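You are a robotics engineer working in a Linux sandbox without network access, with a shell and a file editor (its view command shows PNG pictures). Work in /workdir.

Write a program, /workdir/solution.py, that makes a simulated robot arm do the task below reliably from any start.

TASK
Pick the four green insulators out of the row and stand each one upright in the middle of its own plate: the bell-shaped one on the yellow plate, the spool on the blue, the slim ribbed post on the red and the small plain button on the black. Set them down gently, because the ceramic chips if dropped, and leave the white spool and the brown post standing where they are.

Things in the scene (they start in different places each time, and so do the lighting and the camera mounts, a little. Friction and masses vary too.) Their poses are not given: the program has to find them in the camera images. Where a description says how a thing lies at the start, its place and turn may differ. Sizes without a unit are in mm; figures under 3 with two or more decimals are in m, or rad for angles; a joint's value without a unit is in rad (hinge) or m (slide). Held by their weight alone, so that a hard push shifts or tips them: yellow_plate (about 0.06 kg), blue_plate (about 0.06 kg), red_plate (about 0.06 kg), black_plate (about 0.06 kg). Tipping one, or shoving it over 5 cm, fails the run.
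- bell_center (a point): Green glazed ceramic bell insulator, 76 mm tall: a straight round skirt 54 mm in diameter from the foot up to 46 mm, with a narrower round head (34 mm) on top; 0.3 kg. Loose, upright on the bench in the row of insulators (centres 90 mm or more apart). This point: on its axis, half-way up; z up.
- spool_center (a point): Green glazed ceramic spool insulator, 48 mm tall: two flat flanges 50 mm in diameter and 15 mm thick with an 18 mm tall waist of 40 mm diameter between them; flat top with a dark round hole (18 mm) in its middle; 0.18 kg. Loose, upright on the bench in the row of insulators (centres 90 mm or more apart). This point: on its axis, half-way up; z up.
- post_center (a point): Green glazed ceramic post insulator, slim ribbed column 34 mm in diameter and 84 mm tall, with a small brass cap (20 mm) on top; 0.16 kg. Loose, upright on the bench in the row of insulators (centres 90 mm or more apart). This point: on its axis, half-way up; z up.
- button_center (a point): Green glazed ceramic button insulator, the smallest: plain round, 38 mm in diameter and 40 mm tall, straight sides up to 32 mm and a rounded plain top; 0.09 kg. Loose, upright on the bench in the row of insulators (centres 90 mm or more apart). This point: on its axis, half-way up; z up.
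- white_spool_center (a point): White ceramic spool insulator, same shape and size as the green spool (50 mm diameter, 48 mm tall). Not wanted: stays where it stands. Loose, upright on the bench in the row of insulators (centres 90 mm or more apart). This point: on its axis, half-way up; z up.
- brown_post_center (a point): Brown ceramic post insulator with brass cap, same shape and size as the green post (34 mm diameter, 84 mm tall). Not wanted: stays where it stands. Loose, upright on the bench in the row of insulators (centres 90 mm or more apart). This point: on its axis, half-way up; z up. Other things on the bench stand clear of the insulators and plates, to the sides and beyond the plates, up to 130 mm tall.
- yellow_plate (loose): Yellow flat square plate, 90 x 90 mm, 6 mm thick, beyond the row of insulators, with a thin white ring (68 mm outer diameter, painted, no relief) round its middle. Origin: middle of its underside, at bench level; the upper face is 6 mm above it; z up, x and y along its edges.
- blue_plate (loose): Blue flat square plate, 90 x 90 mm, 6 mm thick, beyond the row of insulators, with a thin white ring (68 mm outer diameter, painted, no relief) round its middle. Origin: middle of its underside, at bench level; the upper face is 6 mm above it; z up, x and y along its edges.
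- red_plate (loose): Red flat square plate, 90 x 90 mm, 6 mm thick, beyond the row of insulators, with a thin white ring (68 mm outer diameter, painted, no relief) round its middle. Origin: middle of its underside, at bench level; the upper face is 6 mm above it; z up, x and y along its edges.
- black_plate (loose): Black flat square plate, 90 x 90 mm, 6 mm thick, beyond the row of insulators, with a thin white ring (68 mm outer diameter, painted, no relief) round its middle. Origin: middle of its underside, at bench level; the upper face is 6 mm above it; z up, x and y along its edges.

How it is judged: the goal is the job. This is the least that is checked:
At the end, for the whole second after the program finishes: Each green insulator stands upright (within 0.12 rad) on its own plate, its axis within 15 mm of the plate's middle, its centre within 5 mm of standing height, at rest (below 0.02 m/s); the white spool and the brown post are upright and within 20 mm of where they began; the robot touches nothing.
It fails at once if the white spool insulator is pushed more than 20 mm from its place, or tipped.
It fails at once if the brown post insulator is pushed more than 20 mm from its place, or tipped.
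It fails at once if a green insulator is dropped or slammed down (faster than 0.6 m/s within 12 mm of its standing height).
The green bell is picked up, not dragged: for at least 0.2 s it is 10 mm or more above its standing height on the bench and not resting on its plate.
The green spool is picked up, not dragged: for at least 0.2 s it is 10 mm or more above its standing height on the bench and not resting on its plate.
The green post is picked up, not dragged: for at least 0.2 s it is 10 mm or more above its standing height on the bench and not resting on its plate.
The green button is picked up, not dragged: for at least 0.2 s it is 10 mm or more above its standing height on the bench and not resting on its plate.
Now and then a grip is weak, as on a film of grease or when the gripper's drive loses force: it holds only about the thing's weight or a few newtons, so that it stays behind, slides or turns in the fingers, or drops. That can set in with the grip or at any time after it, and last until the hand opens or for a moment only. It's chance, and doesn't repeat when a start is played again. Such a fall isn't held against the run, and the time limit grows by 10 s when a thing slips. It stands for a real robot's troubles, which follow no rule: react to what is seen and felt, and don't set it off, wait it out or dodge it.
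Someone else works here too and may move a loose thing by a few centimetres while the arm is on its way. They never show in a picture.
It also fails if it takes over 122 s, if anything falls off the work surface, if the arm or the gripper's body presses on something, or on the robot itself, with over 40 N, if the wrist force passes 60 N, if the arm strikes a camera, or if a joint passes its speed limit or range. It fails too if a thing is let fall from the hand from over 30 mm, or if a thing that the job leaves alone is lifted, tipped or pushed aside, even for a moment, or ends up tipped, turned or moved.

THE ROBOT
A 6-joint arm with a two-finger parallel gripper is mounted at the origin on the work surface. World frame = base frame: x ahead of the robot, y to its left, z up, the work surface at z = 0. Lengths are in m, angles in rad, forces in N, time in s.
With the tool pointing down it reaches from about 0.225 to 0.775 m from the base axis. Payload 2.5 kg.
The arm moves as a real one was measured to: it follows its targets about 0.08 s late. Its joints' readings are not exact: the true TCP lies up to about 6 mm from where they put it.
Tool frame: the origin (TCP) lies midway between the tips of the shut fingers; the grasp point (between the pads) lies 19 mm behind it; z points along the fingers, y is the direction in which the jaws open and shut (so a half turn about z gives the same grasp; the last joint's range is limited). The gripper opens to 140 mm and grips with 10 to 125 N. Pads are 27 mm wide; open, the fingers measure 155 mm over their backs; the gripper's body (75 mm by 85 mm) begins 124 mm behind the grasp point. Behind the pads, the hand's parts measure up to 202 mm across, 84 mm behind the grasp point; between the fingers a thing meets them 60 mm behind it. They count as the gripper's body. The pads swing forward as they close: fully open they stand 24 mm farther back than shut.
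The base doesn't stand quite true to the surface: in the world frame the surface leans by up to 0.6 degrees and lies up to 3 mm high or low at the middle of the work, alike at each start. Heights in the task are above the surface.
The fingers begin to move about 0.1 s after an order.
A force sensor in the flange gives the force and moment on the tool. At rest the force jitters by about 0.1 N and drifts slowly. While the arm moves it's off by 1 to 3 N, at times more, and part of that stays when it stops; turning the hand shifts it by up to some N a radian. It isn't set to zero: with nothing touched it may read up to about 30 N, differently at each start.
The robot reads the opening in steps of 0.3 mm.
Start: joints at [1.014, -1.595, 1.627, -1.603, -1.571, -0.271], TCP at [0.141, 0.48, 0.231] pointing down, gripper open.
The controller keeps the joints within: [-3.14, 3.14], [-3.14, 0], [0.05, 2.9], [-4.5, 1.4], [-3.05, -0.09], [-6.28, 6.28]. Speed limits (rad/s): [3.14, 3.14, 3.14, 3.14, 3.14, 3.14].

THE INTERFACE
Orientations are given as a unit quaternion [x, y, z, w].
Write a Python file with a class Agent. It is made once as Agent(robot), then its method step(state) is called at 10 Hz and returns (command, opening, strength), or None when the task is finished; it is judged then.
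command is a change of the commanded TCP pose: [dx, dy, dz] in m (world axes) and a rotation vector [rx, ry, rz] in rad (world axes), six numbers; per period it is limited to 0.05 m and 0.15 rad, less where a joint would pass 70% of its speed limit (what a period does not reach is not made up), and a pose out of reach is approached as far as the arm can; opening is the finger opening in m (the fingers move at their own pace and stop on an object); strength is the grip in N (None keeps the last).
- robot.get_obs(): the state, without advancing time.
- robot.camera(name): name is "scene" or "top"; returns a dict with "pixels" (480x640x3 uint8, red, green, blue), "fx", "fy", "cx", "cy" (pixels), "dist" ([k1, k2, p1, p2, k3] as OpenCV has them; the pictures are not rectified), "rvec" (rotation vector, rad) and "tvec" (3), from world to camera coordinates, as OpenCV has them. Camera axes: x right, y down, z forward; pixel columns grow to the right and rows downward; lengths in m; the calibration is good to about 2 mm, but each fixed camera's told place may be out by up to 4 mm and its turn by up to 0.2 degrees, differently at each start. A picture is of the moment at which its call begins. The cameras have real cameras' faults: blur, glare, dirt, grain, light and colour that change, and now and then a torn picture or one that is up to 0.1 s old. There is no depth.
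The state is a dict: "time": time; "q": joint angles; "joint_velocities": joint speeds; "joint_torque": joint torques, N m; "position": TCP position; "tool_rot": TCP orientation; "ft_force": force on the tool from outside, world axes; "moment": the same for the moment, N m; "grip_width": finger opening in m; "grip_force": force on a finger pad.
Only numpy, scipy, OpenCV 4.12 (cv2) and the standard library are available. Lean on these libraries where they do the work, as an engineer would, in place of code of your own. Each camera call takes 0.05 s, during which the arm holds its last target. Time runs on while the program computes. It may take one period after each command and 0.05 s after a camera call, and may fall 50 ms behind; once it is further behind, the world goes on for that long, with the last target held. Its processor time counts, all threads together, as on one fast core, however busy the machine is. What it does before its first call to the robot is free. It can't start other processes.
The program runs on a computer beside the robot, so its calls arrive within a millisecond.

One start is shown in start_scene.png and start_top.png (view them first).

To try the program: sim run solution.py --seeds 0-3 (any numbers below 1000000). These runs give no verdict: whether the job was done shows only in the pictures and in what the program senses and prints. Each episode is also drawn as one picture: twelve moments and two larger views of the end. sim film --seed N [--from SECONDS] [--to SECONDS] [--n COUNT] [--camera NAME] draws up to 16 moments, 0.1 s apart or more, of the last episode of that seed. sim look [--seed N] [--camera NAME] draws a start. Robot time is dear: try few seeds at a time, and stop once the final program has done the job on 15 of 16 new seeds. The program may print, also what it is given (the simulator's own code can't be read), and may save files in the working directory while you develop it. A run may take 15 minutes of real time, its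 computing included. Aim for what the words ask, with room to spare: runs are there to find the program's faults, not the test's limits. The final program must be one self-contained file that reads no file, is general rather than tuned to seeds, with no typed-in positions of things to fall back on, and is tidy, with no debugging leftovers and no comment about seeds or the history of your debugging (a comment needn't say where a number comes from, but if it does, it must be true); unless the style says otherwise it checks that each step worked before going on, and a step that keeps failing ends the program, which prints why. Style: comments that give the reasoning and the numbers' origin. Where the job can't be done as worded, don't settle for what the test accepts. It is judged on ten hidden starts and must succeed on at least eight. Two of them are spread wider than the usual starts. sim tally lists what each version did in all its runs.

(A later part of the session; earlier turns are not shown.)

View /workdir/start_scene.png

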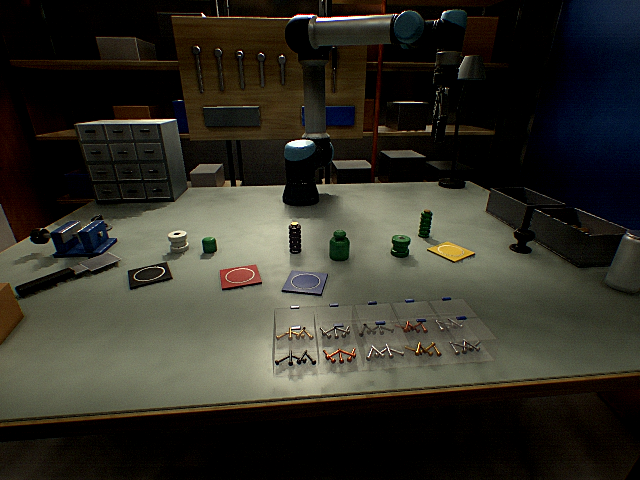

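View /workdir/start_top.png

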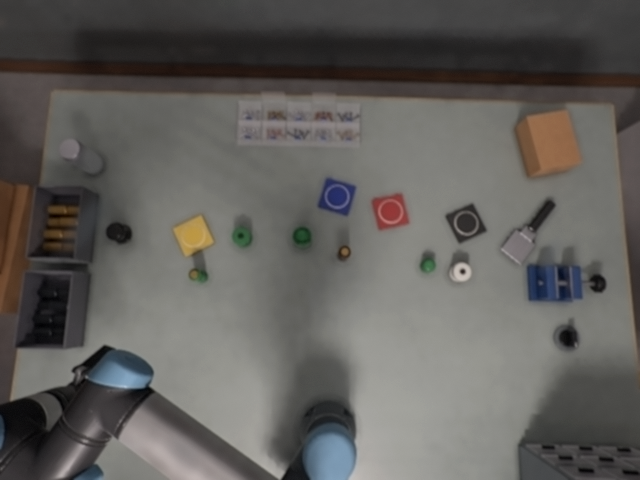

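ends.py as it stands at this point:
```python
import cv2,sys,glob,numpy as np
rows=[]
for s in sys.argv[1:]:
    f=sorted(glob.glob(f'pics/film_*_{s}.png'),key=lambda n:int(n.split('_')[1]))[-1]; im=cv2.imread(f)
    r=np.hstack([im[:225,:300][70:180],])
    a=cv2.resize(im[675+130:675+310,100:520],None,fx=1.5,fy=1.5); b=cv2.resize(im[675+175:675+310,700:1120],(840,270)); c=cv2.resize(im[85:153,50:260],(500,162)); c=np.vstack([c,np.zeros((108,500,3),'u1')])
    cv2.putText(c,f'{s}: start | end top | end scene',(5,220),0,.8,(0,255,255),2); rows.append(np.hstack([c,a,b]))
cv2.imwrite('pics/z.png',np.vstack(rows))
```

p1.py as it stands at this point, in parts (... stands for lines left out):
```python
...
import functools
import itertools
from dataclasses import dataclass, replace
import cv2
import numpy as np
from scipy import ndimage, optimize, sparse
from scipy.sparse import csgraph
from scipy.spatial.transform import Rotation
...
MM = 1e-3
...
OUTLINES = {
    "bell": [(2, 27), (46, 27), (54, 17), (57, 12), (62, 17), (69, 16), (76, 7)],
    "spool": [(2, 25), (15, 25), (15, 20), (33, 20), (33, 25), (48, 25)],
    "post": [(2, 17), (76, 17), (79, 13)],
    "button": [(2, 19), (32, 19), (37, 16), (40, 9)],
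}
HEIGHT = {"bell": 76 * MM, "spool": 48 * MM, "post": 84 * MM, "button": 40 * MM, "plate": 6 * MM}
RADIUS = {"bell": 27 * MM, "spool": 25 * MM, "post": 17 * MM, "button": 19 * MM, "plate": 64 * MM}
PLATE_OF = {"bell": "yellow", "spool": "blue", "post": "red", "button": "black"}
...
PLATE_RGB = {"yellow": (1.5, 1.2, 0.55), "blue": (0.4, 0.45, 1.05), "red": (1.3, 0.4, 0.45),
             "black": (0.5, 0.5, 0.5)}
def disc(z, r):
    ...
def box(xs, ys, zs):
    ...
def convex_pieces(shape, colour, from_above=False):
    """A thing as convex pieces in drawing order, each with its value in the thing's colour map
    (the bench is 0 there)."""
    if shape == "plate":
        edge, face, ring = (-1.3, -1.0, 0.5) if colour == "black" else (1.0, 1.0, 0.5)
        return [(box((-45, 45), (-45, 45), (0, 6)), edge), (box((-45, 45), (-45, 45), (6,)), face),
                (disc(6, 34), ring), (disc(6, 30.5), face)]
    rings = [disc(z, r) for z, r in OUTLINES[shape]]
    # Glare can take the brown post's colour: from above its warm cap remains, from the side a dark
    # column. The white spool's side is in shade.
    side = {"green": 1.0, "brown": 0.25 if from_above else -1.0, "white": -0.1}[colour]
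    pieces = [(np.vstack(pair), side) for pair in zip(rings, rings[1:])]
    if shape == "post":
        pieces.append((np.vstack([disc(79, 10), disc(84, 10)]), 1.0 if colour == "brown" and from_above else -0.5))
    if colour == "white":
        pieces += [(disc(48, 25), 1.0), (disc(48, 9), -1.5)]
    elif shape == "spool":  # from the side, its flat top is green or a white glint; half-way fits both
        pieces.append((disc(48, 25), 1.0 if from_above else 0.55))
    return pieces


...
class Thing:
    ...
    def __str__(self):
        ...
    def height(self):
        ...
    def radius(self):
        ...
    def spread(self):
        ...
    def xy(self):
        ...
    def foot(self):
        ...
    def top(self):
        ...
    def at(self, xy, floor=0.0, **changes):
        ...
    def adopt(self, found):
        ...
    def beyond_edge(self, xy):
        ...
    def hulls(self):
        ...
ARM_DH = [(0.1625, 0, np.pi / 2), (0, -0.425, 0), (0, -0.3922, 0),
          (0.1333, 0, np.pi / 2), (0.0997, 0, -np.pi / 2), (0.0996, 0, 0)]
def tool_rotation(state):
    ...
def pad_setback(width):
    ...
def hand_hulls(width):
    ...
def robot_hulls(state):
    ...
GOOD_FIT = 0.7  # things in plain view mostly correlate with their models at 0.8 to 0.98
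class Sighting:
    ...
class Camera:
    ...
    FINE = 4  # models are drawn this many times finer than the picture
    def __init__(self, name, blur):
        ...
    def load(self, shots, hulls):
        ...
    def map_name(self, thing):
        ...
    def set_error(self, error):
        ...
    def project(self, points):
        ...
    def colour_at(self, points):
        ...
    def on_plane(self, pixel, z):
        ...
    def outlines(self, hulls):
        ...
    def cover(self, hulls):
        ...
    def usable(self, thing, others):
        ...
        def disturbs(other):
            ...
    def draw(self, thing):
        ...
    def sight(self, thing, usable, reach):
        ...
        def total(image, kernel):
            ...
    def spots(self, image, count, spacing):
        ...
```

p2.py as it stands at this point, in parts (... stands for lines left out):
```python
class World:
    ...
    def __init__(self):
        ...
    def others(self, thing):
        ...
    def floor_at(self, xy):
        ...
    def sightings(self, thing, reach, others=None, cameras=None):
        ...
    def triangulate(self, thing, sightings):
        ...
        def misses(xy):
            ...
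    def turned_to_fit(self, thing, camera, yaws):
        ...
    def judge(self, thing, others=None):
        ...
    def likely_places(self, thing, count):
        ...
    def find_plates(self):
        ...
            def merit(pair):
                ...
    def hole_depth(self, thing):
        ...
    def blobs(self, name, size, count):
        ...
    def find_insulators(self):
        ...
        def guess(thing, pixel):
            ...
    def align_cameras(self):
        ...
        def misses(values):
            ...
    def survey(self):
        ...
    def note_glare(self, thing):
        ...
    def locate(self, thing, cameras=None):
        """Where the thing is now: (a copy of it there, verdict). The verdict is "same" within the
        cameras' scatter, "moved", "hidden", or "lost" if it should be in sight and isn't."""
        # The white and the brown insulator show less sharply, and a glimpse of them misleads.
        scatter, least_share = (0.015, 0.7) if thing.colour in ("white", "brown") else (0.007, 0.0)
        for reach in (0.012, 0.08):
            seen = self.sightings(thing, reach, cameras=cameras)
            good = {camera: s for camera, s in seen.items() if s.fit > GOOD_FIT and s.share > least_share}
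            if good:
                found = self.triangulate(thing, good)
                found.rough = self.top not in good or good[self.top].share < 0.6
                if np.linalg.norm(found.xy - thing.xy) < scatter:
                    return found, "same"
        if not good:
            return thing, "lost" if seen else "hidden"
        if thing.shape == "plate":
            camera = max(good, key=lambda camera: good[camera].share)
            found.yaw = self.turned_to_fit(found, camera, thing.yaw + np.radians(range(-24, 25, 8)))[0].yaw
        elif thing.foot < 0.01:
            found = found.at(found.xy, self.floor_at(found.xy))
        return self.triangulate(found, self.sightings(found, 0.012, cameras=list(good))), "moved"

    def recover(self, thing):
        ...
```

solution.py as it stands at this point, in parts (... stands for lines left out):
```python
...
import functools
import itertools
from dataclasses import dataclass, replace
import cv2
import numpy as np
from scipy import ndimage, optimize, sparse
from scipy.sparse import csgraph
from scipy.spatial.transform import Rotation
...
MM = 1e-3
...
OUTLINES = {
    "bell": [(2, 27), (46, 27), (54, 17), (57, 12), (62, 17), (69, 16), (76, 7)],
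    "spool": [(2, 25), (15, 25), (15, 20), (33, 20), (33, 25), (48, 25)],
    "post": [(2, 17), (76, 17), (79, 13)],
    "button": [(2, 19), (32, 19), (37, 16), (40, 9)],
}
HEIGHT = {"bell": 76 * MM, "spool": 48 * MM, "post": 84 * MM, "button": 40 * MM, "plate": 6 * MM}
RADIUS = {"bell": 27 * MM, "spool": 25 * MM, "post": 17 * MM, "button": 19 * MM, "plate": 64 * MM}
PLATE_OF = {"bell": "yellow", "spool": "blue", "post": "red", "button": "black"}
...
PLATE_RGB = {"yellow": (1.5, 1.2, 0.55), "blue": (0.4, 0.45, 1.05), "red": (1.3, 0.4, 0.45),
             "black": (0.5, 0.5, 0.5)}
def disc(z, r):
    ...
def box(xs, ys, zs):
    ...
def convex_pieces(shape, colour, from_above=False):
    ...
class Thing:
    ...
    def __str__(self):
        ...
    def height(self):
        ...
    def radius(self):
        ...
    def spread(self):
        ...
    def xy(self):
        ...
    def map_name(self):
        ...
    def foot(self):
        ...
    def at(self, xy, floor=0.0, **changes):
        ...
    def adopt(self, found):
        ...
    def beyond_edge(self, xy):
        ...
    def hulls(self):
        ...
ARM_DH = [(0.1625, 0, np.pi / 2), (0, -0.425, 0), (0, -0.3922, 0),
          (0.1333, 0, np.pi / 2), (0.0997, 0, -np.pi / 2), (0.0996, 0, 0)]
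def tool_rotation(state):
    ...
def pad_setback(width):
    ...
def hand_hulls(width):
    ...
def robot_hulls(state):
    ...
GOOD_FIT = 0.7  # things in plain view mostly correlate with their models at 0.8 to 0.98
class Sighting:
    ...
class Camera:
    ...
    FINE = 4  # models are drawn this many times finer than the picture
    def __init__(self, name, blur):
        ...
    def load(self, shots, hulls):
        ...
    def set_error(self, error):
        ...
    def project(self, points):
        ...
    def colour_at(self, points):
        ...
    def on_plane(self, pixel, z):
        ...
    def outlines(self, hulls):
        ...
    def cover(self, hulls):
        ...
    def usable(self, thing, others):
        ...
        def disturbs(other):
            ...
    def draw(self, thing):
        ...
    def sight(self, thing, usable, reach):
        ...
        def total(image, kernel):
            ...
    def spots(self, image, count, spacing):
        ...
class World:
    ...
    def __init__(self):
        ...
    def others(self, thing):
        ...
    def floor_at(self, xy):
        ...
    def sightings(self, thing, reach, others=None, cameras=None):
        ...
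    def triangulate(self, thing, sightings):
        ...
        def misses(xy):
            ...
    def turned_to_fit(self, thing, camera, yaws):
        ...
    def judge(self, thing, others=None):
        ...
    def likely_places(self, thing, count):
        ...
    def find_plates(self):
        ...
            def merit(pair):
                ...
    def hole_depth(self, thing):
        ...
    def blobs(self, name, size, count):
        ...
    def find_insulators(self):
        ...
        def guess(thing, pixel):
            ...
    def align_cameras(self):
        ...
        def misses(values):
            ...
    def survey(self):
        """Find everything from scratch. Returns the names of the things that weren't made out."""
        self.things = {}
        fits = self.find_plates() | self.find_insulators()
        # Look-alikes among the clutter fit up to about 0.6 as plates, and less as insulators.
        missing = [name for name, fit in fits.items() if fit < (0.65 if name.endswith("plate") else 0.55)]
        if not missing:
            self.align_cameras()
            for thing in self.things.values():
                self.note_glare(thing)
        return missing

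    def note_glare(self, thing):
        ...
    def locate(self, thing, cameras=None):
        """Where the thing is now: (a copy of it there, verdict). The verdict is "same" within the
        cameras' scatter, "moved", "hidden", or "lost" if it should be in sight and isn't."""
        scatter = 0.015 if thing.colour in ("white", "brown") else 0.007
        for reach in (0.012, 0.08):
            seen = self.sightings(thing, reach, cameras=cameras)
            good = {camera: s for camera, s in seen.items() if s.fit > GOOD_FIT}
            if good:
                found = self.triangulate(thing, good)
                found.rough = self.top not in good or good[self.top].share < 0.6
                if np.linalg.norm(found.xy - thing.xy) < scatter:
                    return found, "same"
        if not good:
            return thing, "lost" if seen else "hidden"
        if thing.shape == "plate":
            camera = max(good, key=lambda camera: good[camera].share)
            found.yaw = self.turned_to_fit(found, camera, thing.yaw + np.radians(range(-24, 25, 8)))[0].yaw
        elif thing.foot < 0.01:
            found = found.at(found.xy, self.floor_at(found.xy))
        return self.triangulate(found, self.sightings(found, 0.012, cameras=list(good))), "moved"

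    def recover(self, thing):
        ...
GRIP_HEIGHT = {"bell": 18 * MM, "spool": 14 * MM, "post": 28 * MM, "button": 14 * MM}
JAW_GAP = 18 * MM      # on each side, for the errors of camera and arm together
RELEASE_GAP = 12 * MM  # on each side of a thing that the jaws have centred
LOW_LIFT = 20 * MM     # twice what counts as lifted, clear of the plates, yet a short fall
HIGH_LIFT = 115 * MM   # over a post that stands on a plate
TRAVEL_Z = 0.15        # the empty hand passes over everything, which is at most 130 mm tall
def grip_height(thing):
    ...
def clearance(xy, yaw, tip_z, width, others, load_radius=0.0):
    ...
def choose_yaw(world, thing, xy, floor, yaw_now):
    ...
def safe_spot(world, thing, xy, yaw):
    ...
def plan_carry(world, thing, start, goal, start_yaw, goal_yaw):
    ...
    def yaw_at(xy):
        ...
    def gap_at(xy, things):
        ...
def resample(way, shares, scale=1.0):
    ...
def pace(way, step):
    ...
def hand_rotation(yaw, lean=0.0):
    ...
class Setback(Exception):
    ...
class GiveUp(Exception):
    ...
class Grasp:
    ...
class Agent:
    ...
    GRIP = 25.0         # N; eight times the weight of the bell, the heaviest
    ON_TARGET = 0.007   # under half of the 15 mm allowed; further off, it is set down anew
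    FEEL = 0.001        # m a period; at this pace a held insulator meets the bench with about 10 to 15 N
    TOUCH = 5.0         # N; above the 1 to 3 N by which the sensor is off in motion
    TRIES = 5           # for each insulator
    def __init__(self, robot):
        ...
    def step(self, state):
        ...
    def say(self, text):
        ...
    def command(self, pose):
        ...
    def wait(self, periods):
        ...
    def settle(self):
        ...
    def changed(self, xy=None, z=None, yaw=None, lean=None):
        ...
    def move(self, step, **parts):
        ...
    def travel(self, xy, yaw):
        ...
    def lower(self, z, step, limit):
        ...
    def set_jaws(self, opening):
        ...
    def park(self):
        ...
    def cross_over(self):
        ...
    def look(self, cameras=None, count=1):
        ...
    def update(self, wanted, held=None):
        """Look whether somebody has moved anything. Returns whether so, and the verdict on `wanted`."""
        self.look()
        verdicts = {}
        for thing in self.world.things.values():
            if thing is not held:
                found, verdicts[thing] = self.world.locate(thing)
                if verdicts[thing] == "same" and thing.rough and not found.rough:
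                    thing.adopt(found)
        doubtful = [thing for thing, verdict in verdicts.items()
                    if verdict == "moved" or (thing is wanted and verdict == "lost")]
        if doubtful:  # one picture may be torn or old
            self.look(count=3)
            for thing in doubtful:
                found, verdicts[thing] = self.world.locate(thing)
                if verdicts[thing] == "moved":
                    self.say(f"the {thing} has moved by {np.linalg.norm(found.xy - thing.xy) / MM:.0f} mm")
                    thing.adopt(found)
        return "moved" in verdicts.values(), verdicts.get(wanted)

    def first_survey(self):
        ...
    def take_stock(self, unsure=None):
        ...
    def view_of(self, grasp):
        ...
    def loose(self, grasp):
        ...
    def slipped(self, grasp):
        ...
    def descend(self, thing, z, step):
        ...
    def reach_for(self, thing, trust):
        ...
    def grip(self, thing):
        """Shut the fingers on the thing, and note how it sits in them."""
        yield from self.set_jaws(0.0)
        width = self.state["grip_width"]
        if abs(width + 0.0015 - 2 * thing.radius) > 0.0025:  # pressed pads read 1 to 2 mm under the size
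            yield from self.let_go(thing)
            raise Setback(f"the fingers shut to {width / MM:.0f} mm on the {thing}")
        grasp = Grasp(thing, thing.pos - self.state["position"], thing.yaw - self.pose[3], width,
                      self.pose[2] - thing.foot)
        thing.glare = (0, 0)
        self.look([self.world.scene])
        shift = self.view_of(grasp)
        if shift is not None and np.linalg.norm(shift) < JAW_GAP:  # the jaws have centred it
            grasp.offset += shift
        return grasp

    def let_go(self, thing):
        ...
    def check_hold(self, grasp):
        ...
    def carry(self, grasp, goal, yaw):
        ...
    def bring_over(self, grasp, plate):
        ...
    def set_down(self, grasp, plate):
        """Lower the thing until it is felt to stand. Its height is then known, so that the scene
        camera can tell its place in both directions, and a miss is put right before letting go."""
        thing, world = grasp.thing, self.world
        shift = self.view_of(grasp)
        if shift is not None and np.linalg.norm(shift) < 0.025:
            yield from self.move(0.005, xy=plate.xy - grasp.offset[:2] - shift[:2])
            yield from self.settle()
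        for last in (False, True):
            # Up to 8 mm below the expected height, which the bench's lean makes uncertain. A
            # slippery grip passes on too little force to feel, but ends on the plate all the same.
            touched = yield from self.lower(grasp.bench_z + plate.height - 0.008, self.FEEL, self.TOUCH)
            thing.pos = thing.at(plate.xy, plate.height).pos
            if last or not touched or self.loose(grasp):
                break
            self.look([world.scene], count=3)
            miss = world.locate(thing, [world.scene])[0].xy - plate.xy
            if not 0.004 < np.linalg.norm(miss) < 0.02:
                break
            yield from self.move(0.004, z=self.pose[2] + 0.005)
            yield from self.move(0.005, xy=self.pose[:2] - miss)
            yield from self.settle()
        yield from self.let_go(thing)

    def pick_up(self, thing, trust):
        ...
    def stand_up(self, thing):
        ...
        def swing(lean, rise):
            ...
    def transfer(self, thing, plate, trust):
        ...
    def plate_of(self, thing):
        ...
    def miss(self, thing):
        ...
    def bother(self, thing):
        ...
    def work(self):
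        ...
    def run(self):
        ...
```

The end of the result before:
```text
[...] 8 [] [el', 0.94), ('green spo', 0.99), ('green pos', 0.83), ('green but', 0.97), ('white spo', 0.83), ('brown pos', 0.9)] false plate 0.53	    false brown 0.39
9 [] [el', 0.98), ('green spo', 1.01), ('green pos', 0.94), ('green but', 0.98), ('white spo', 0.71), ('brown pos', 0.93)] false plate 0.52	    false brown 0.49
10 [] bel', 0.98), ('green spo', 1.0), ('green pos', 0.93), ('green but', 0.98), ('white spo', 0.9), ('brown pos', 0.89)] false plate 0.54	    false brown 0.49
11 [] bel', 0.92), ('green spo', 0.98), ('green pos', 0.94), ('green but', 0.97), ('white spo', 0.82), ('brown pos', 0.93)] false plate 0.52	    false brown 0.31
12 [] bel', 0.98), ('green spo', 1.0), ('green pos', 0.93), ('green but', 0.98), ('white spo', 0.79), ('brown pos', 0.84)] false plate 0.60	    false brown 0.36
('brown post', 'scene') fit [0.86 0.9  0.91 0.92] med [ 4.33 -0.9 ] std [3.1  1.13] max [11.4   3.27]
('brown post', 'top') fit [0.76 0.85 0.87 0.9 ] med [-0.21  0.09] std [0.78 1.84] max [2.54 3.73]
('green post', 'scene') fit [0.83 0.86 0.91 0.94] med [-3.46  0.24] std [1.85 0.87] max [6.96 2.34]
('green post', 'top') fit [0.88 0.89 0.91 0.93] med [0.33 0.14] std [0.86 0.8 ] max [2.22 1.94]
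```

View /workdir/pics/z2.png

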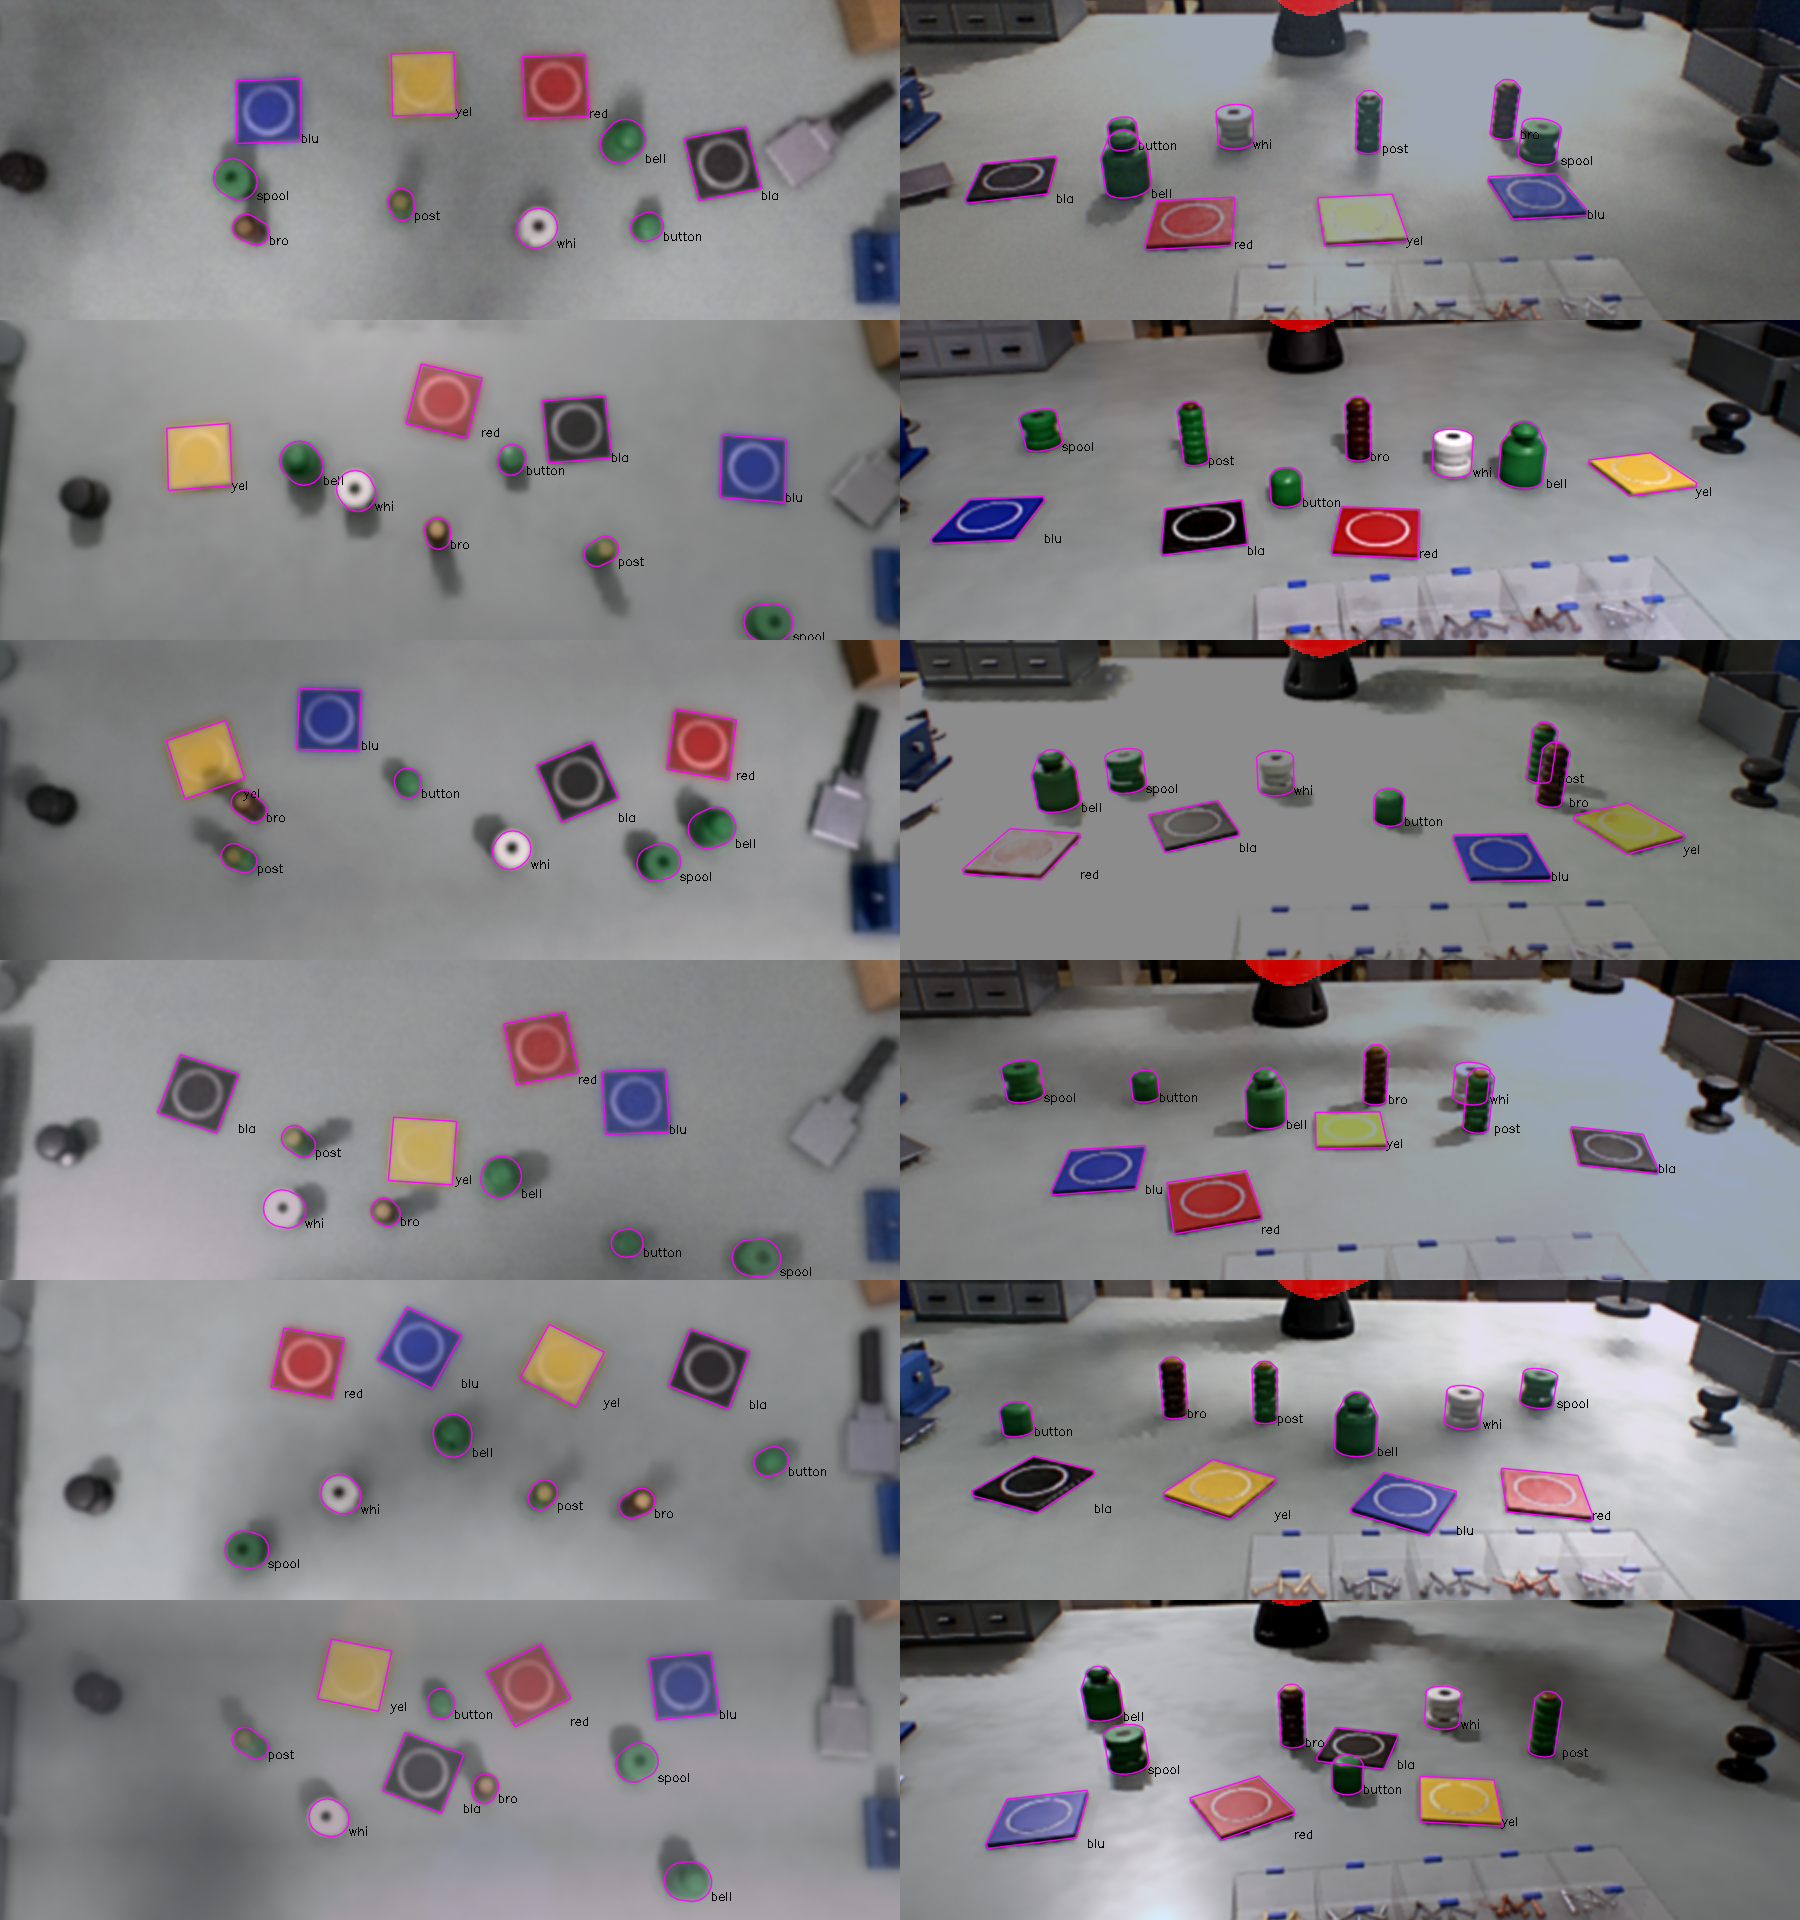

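```bash
cd /workdir; python3 - <<'E'
def sub(s,a,b):
    assert s.count(a)==1,(s.count(a),a); return s.replace(a,b)
a=open('p1.py').read()
a=sub(a,'''        pieces.append((np.vstack([disc(79, 10), disc(84, 10)]), 1.0 if colour == "brown" and from_above else -0.5))''','''        cap = ({"green": -0.3, "brown": 1.0} if from_above else {"green": 0.3, "brown": -0.5})[colour]
        pieces.append((np.vstack([disc(79, 10), disc(84, 10)]), cap))''')
open('p1.py','w').write(a)
b=open('p2.py').read()
b=sub(b,"fit up to about 0.6 as plates, and less as insulators.","fit up to about 0.6, those of the white spool under 0.5.")
b=sub(b,'(0.65 if name.endswith("plate") else 0.55)','(0.55 if name == "white spool" else 0.63)')
open('p2.py','w').write(b)
E
cat p1.py p2.py p3.py > core.py; python3 t.py | grep -o -E "^\('green post.*|\['.*'\]"
cat p1.py p2.py p3.py | grep -v -E "self\.(p?tried|fits)=" > solution.py; awk 'length>120' solution.py; md5sum solution.py; sim run solution.py --seeds 300-303; python3 ends.py 300 301 302 303
```

View /workdir/pics/z.png

```text
('green post', 'scene') fit [0.83 0.86 0.91 0.94] med [-0.18  0.34] std [1.41 1.09] max [3.02 1.63]
('green post', 'top') fit [0.88 0.91 0.91 0.93] med [0.31 0.17] std [0.76 0.45] max [1.93 1.12]
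89afbe515147de5d3180649d4e3abc56  solution.py
seed 300: ran (94.52 s, 2.32 s of it while the program computed)
  peaks (forces smoothed over 0.04 s; joint_speed as a share of its limit): {'wrist_N': 17.53, 'joint_speed': 0.33}; upsets: ['bell was moved 15 mm at 3.7 s']
  printed:
      4.0 s  the green bell has moved by 19 mm
     15.6 s  the green spool is on the blue plate
     17.1 s  the green spool has moved by 11 mm
     29.1 s  the green post is on the red plate
     37.9 s  the green button has moved by 5 mm
     42.4 s  the green bell is on the yellow plate
     61.7 s  the green button is on the black plate
     75.7 s  the green spool is on the blue plate
     90.1 s  the green spool is on the blue plate
     92.3 s  done; off the plates' middles: button 3.8 mm, spool 8.4 mm, bell 2.2 mm, post 3.0 mm
seed 301: ran (90.87 s, 1.92 s of it while the program computed)
  peaks (forces smoothed over 0.04 s; joint_speed as a share of its limit): {'wrist_N': 9.96, 'joint_speed': 0.29}; upsets: ['bell was moved 23 mm at 20.6 s']
  printed:
     11.3 s  the grip on the green spool gave way
     22.2 s  the green bell has moved by 23 mm
     31.3 s  the green spool is on the blue plate
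     40.7 s  the grip on the green post gave way
     59.6 s  the green button is on the black plate
     73.5 s  the green bell is on the yellow plate
     86.7 s  the green post is on the red plate
     89.2 s  done; off the plates' middles: button 2.5 mm, bell 2.0 mm, spool 4.8 mm, post 0.6 mm
seed 302: ran (94.68 s, 2.48 s of it while the program computed)
  peaks (forces smoothed over 0.04 s; joint_speed as a share of its limit): {'wrist_N': 11.33, 'joint_speed': 0.29}; upsets: ['bell was moved 35 mm at 9.9 s']
  printed:
     12.0 s  the green bell has moved by 35 mm
     16.5 s  the green post is on the red plate
     21.4 s  the brown post has moved by 15 mm
     24.5 s  the brown post has moved by 16 mm
     25.9 s  the brown post has moved by 20 mm
     29.0 s  the brown post has moved by 20 mm
     30.5 s  the brown post has moved by 19 mm
     30.5 s  the green bell doesn't stay put
     43.5 s  the grip on the green spool gave way
     61.1 s  the green spool is on the blue plate
     73.2 s  the green bell is on the yellow plate
     90.7 s  the green button is on the black plate
     93.1 s  done; off the plates' middles: button 1.5 mm, post 3.7 mm, spool 5.3 mm, bell 2.3 mm
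seed 303: ran (56.1 s, 0.95 s of it while the program computed)
  peaks (forces smoothed over 0.04 s; joint_speed as a share of its limit): {'wrist_N': 11.33, 'joint_speed': 0.39}
  printed:
     14.2 s  the green post is on the red plate
     25.4 s  the green spool is on the blue plate
     36.0 s  the green button is on the black plate
     52.1 s  the green bell is on the yellow plate
     54.5 s  done; off the plates' middles: button 2.1 mm, post 2.8 mm, spool 0.9 mm, bell 1.6 mm
seed 300 drawn, picture: /workdir/pics/film_41_300.png
seed 301 drawn, picture: /workdir/pics/film_41_301.png
seed 302 drawn, picture: /workdir/pics/film_41_302.png
seed 303 drawn, picture: /workdir/pics/film_41_303.png
4 run
```

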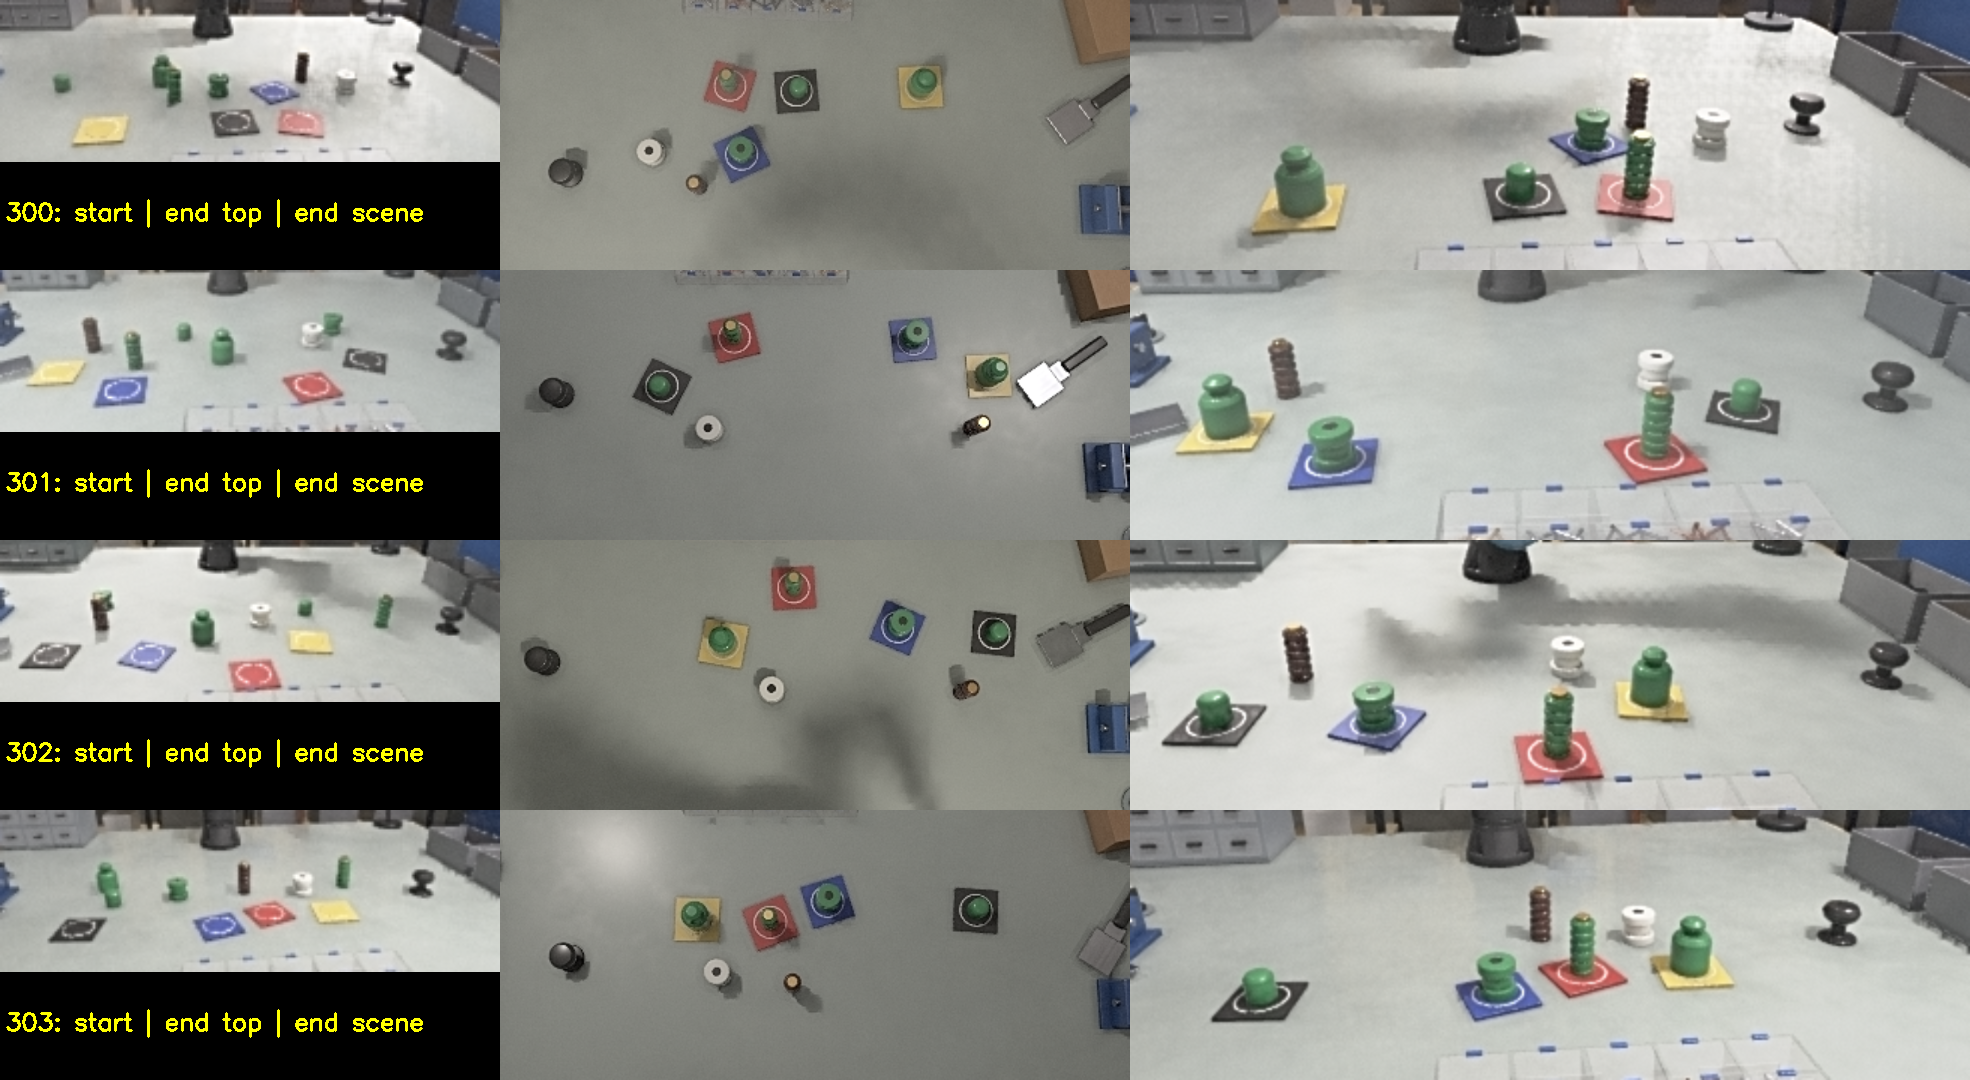

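```bash
cd /workdir; python3 - <<'E'
def sub(s,a,b):
    assert s.count(a)==1,(s.count(a),a); return s.replace(a,b)
b=open('p2.py').read()
b=sub(b,'''        # The white and the brown insulator show less sharply, and a glimpse of them misleads.
        scatter, least_share = (0.015, 0.7) if thing.colour in ("white", "brown") else (0.007, 0.0)
''','''        scatter = 0.007
''')
b=sub(b,'''in seen.items() if s.fit > GOOD_FIT and s.share > least_share}
''','''in seen.items() if s.fit > GOOD_FIT}
            if thing.colour in ("white", "brown"):
                # These show less clearly: a glimpse misleads, and from the side so does their shadow.
                camera = next((camera for camera in good if good[camera].share > 0.7), None)
                good = {camera: good[camera]} if camera else {}
                scatter = 0.012 if camera is self.top else 0.025
''')
open('p2.py','w').write(b)
c=open('p3.py').read()
c=sub(c,'''        """Look whether somebody has moved anything. Returns whether so, and the verdict on `wanted`."""''','''        """Look whether somebody has moved anything. Returns whether that affects the hand where it
        is now, and the verdict on `wanted`."""''')
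c=sub(c,'''        return "moved" in verdicts.values(), verdicts.get(wanted)''','''        near = [thing for thing in verdicts if thing is wanted or np.linalg.norm(thing.xy - self.pose[:2]) < 0.17]
        return any(verdicts[thing] == "moved" for thing in near), verdicts.get(wanted)''')
c=sub(c,'''        thing.glare = (0, 0)
''','''        if self.miss(thing) > 0.02:  # it is off to another background and light
            thing.glare = (0, 0)
''')
c=sub(c,'''            if not 0.004 < np.linalg.norm(miss) < 0.02:''','''            if not 0.005 < np.linalg.norm(miss) < 0.02:''')
c=sub(c,'''            yield from self.move(0.005, xy=self.pose[:2] - miss)
''','''            # Against a coloured plate the camera is itself some 3 mm out, so it gets only part of the say.
            yield from self.move(0.005, xy=self.pose[:2] - 0.6 * miss)
''')
open('p3.py','w').write(c)
E
cat p1.py p2.py p3.py | grep -v -E "self\.(p?tried|fits)=" > solution.py; awk 'length>120' solution.py; md5sum solution.py; sim run solution.py --seeds 400-403; python3 ends.py 400 401 402 403
```

View /workdir/pics/z.png

```text
fd39ba50f1eecb60dcb2baefe6640eab  solution.py
seed 400: ran (58.49 s, 1.09 s of it while the program computed)
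  peaks (forces smoothed over 0.04 s; joint_speed as a share of its limit): {'wrist_N': 9.79, 'joint_speed': 0.4}
  printed:
     15.3 s  the green bell is on the yellow plate
     27.7 s  the green button is on the black plate
     42.3 s  the green post is on the red plate
     54.5 s  the green spool is on the blue plate
     56.9 s  done; off the plates' middles: button 0.9 mm, spool 1.3 mm, bell 0.1 mm, post 2.8 mm
seed 401: ran (58.69 s, 0.79 s of it while the program computed)
  peaks (forces smoothed over 0.04 s; joint_speed as a share of its limit): {'wrist_N': 11.36, 'joint_speed': 0.36}; upsets: ['bell was moved 19 mm at 2.6 s']
  printed:
      3.3 s  the green bell has moved by 20 mm
     17.2 s  the green bell is on the yellow plate
     28.1 s  the green post is on the red plate
     42.6 s  the green button is on the black plate
     54.7 s  the green spool is on the blue plate
     57.1 s  done; off the plates' middles: bell 0.2 mm, spool 1.0 mm, button 0.4 mm, post 0.7 mm
seed 402: ran (65.38 s, 1.18 s of it while the program computed)
  peaks (forces smoothed over 0.04 s; joint_speed as a share of its limit): {'wrist_N': 12.09, 'joint_speed': 0.39}; upsets: ['bell was moved 20 mm at 2.7 s']
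  printed:
      3.4 s  the green bell has moved by 22 mm
     16.4 s  the green button is on the black plate
     29.2 s  the green bell is on the yellow plate
     46.1 s  the green spool is on the blue plate
     61.4 s  the green post is on the red plate
     63.7 s  done; off the plates' middles: post 2.3 mm, button 0.6 mm, spool 2.4 mm, bell 2.1 mm
seed 403: ran (71.55 s, 0.8 s of it while the program computed)
  peaks (forces smoothed over 0.04 s; joint_speed as a share of its limit): {'wrist_N': 9.64, 'joint_speed': 0.43}; upsets: ['bell was moved 28 mm at 10.0 s']
  printed:
     11.3 s  the green bell has moved by 28 mm
     16.7 s  the green post is on the red plate
     38.8 s  the green bell is on the yellow plate
     51.0 s  the green button is on the black plate
     67.5 s  the green spool is on the blue plate
     70.0 s  done; off the plates' middles: button 0.3 mm, post 2.1 mm, bell 4.1 mm, spool 3.9 mm
seed 400 drawn, picture: /workdir/pics/film_45_400.png
seed 401 drawn, picture: /workdir/pics/film_45_401.png
seed 402 drawn, picture: /workdir/pics/film_45_402.png
seed 403 drawn, picture: /workdir/pics/film_45_403.png
4 run
```

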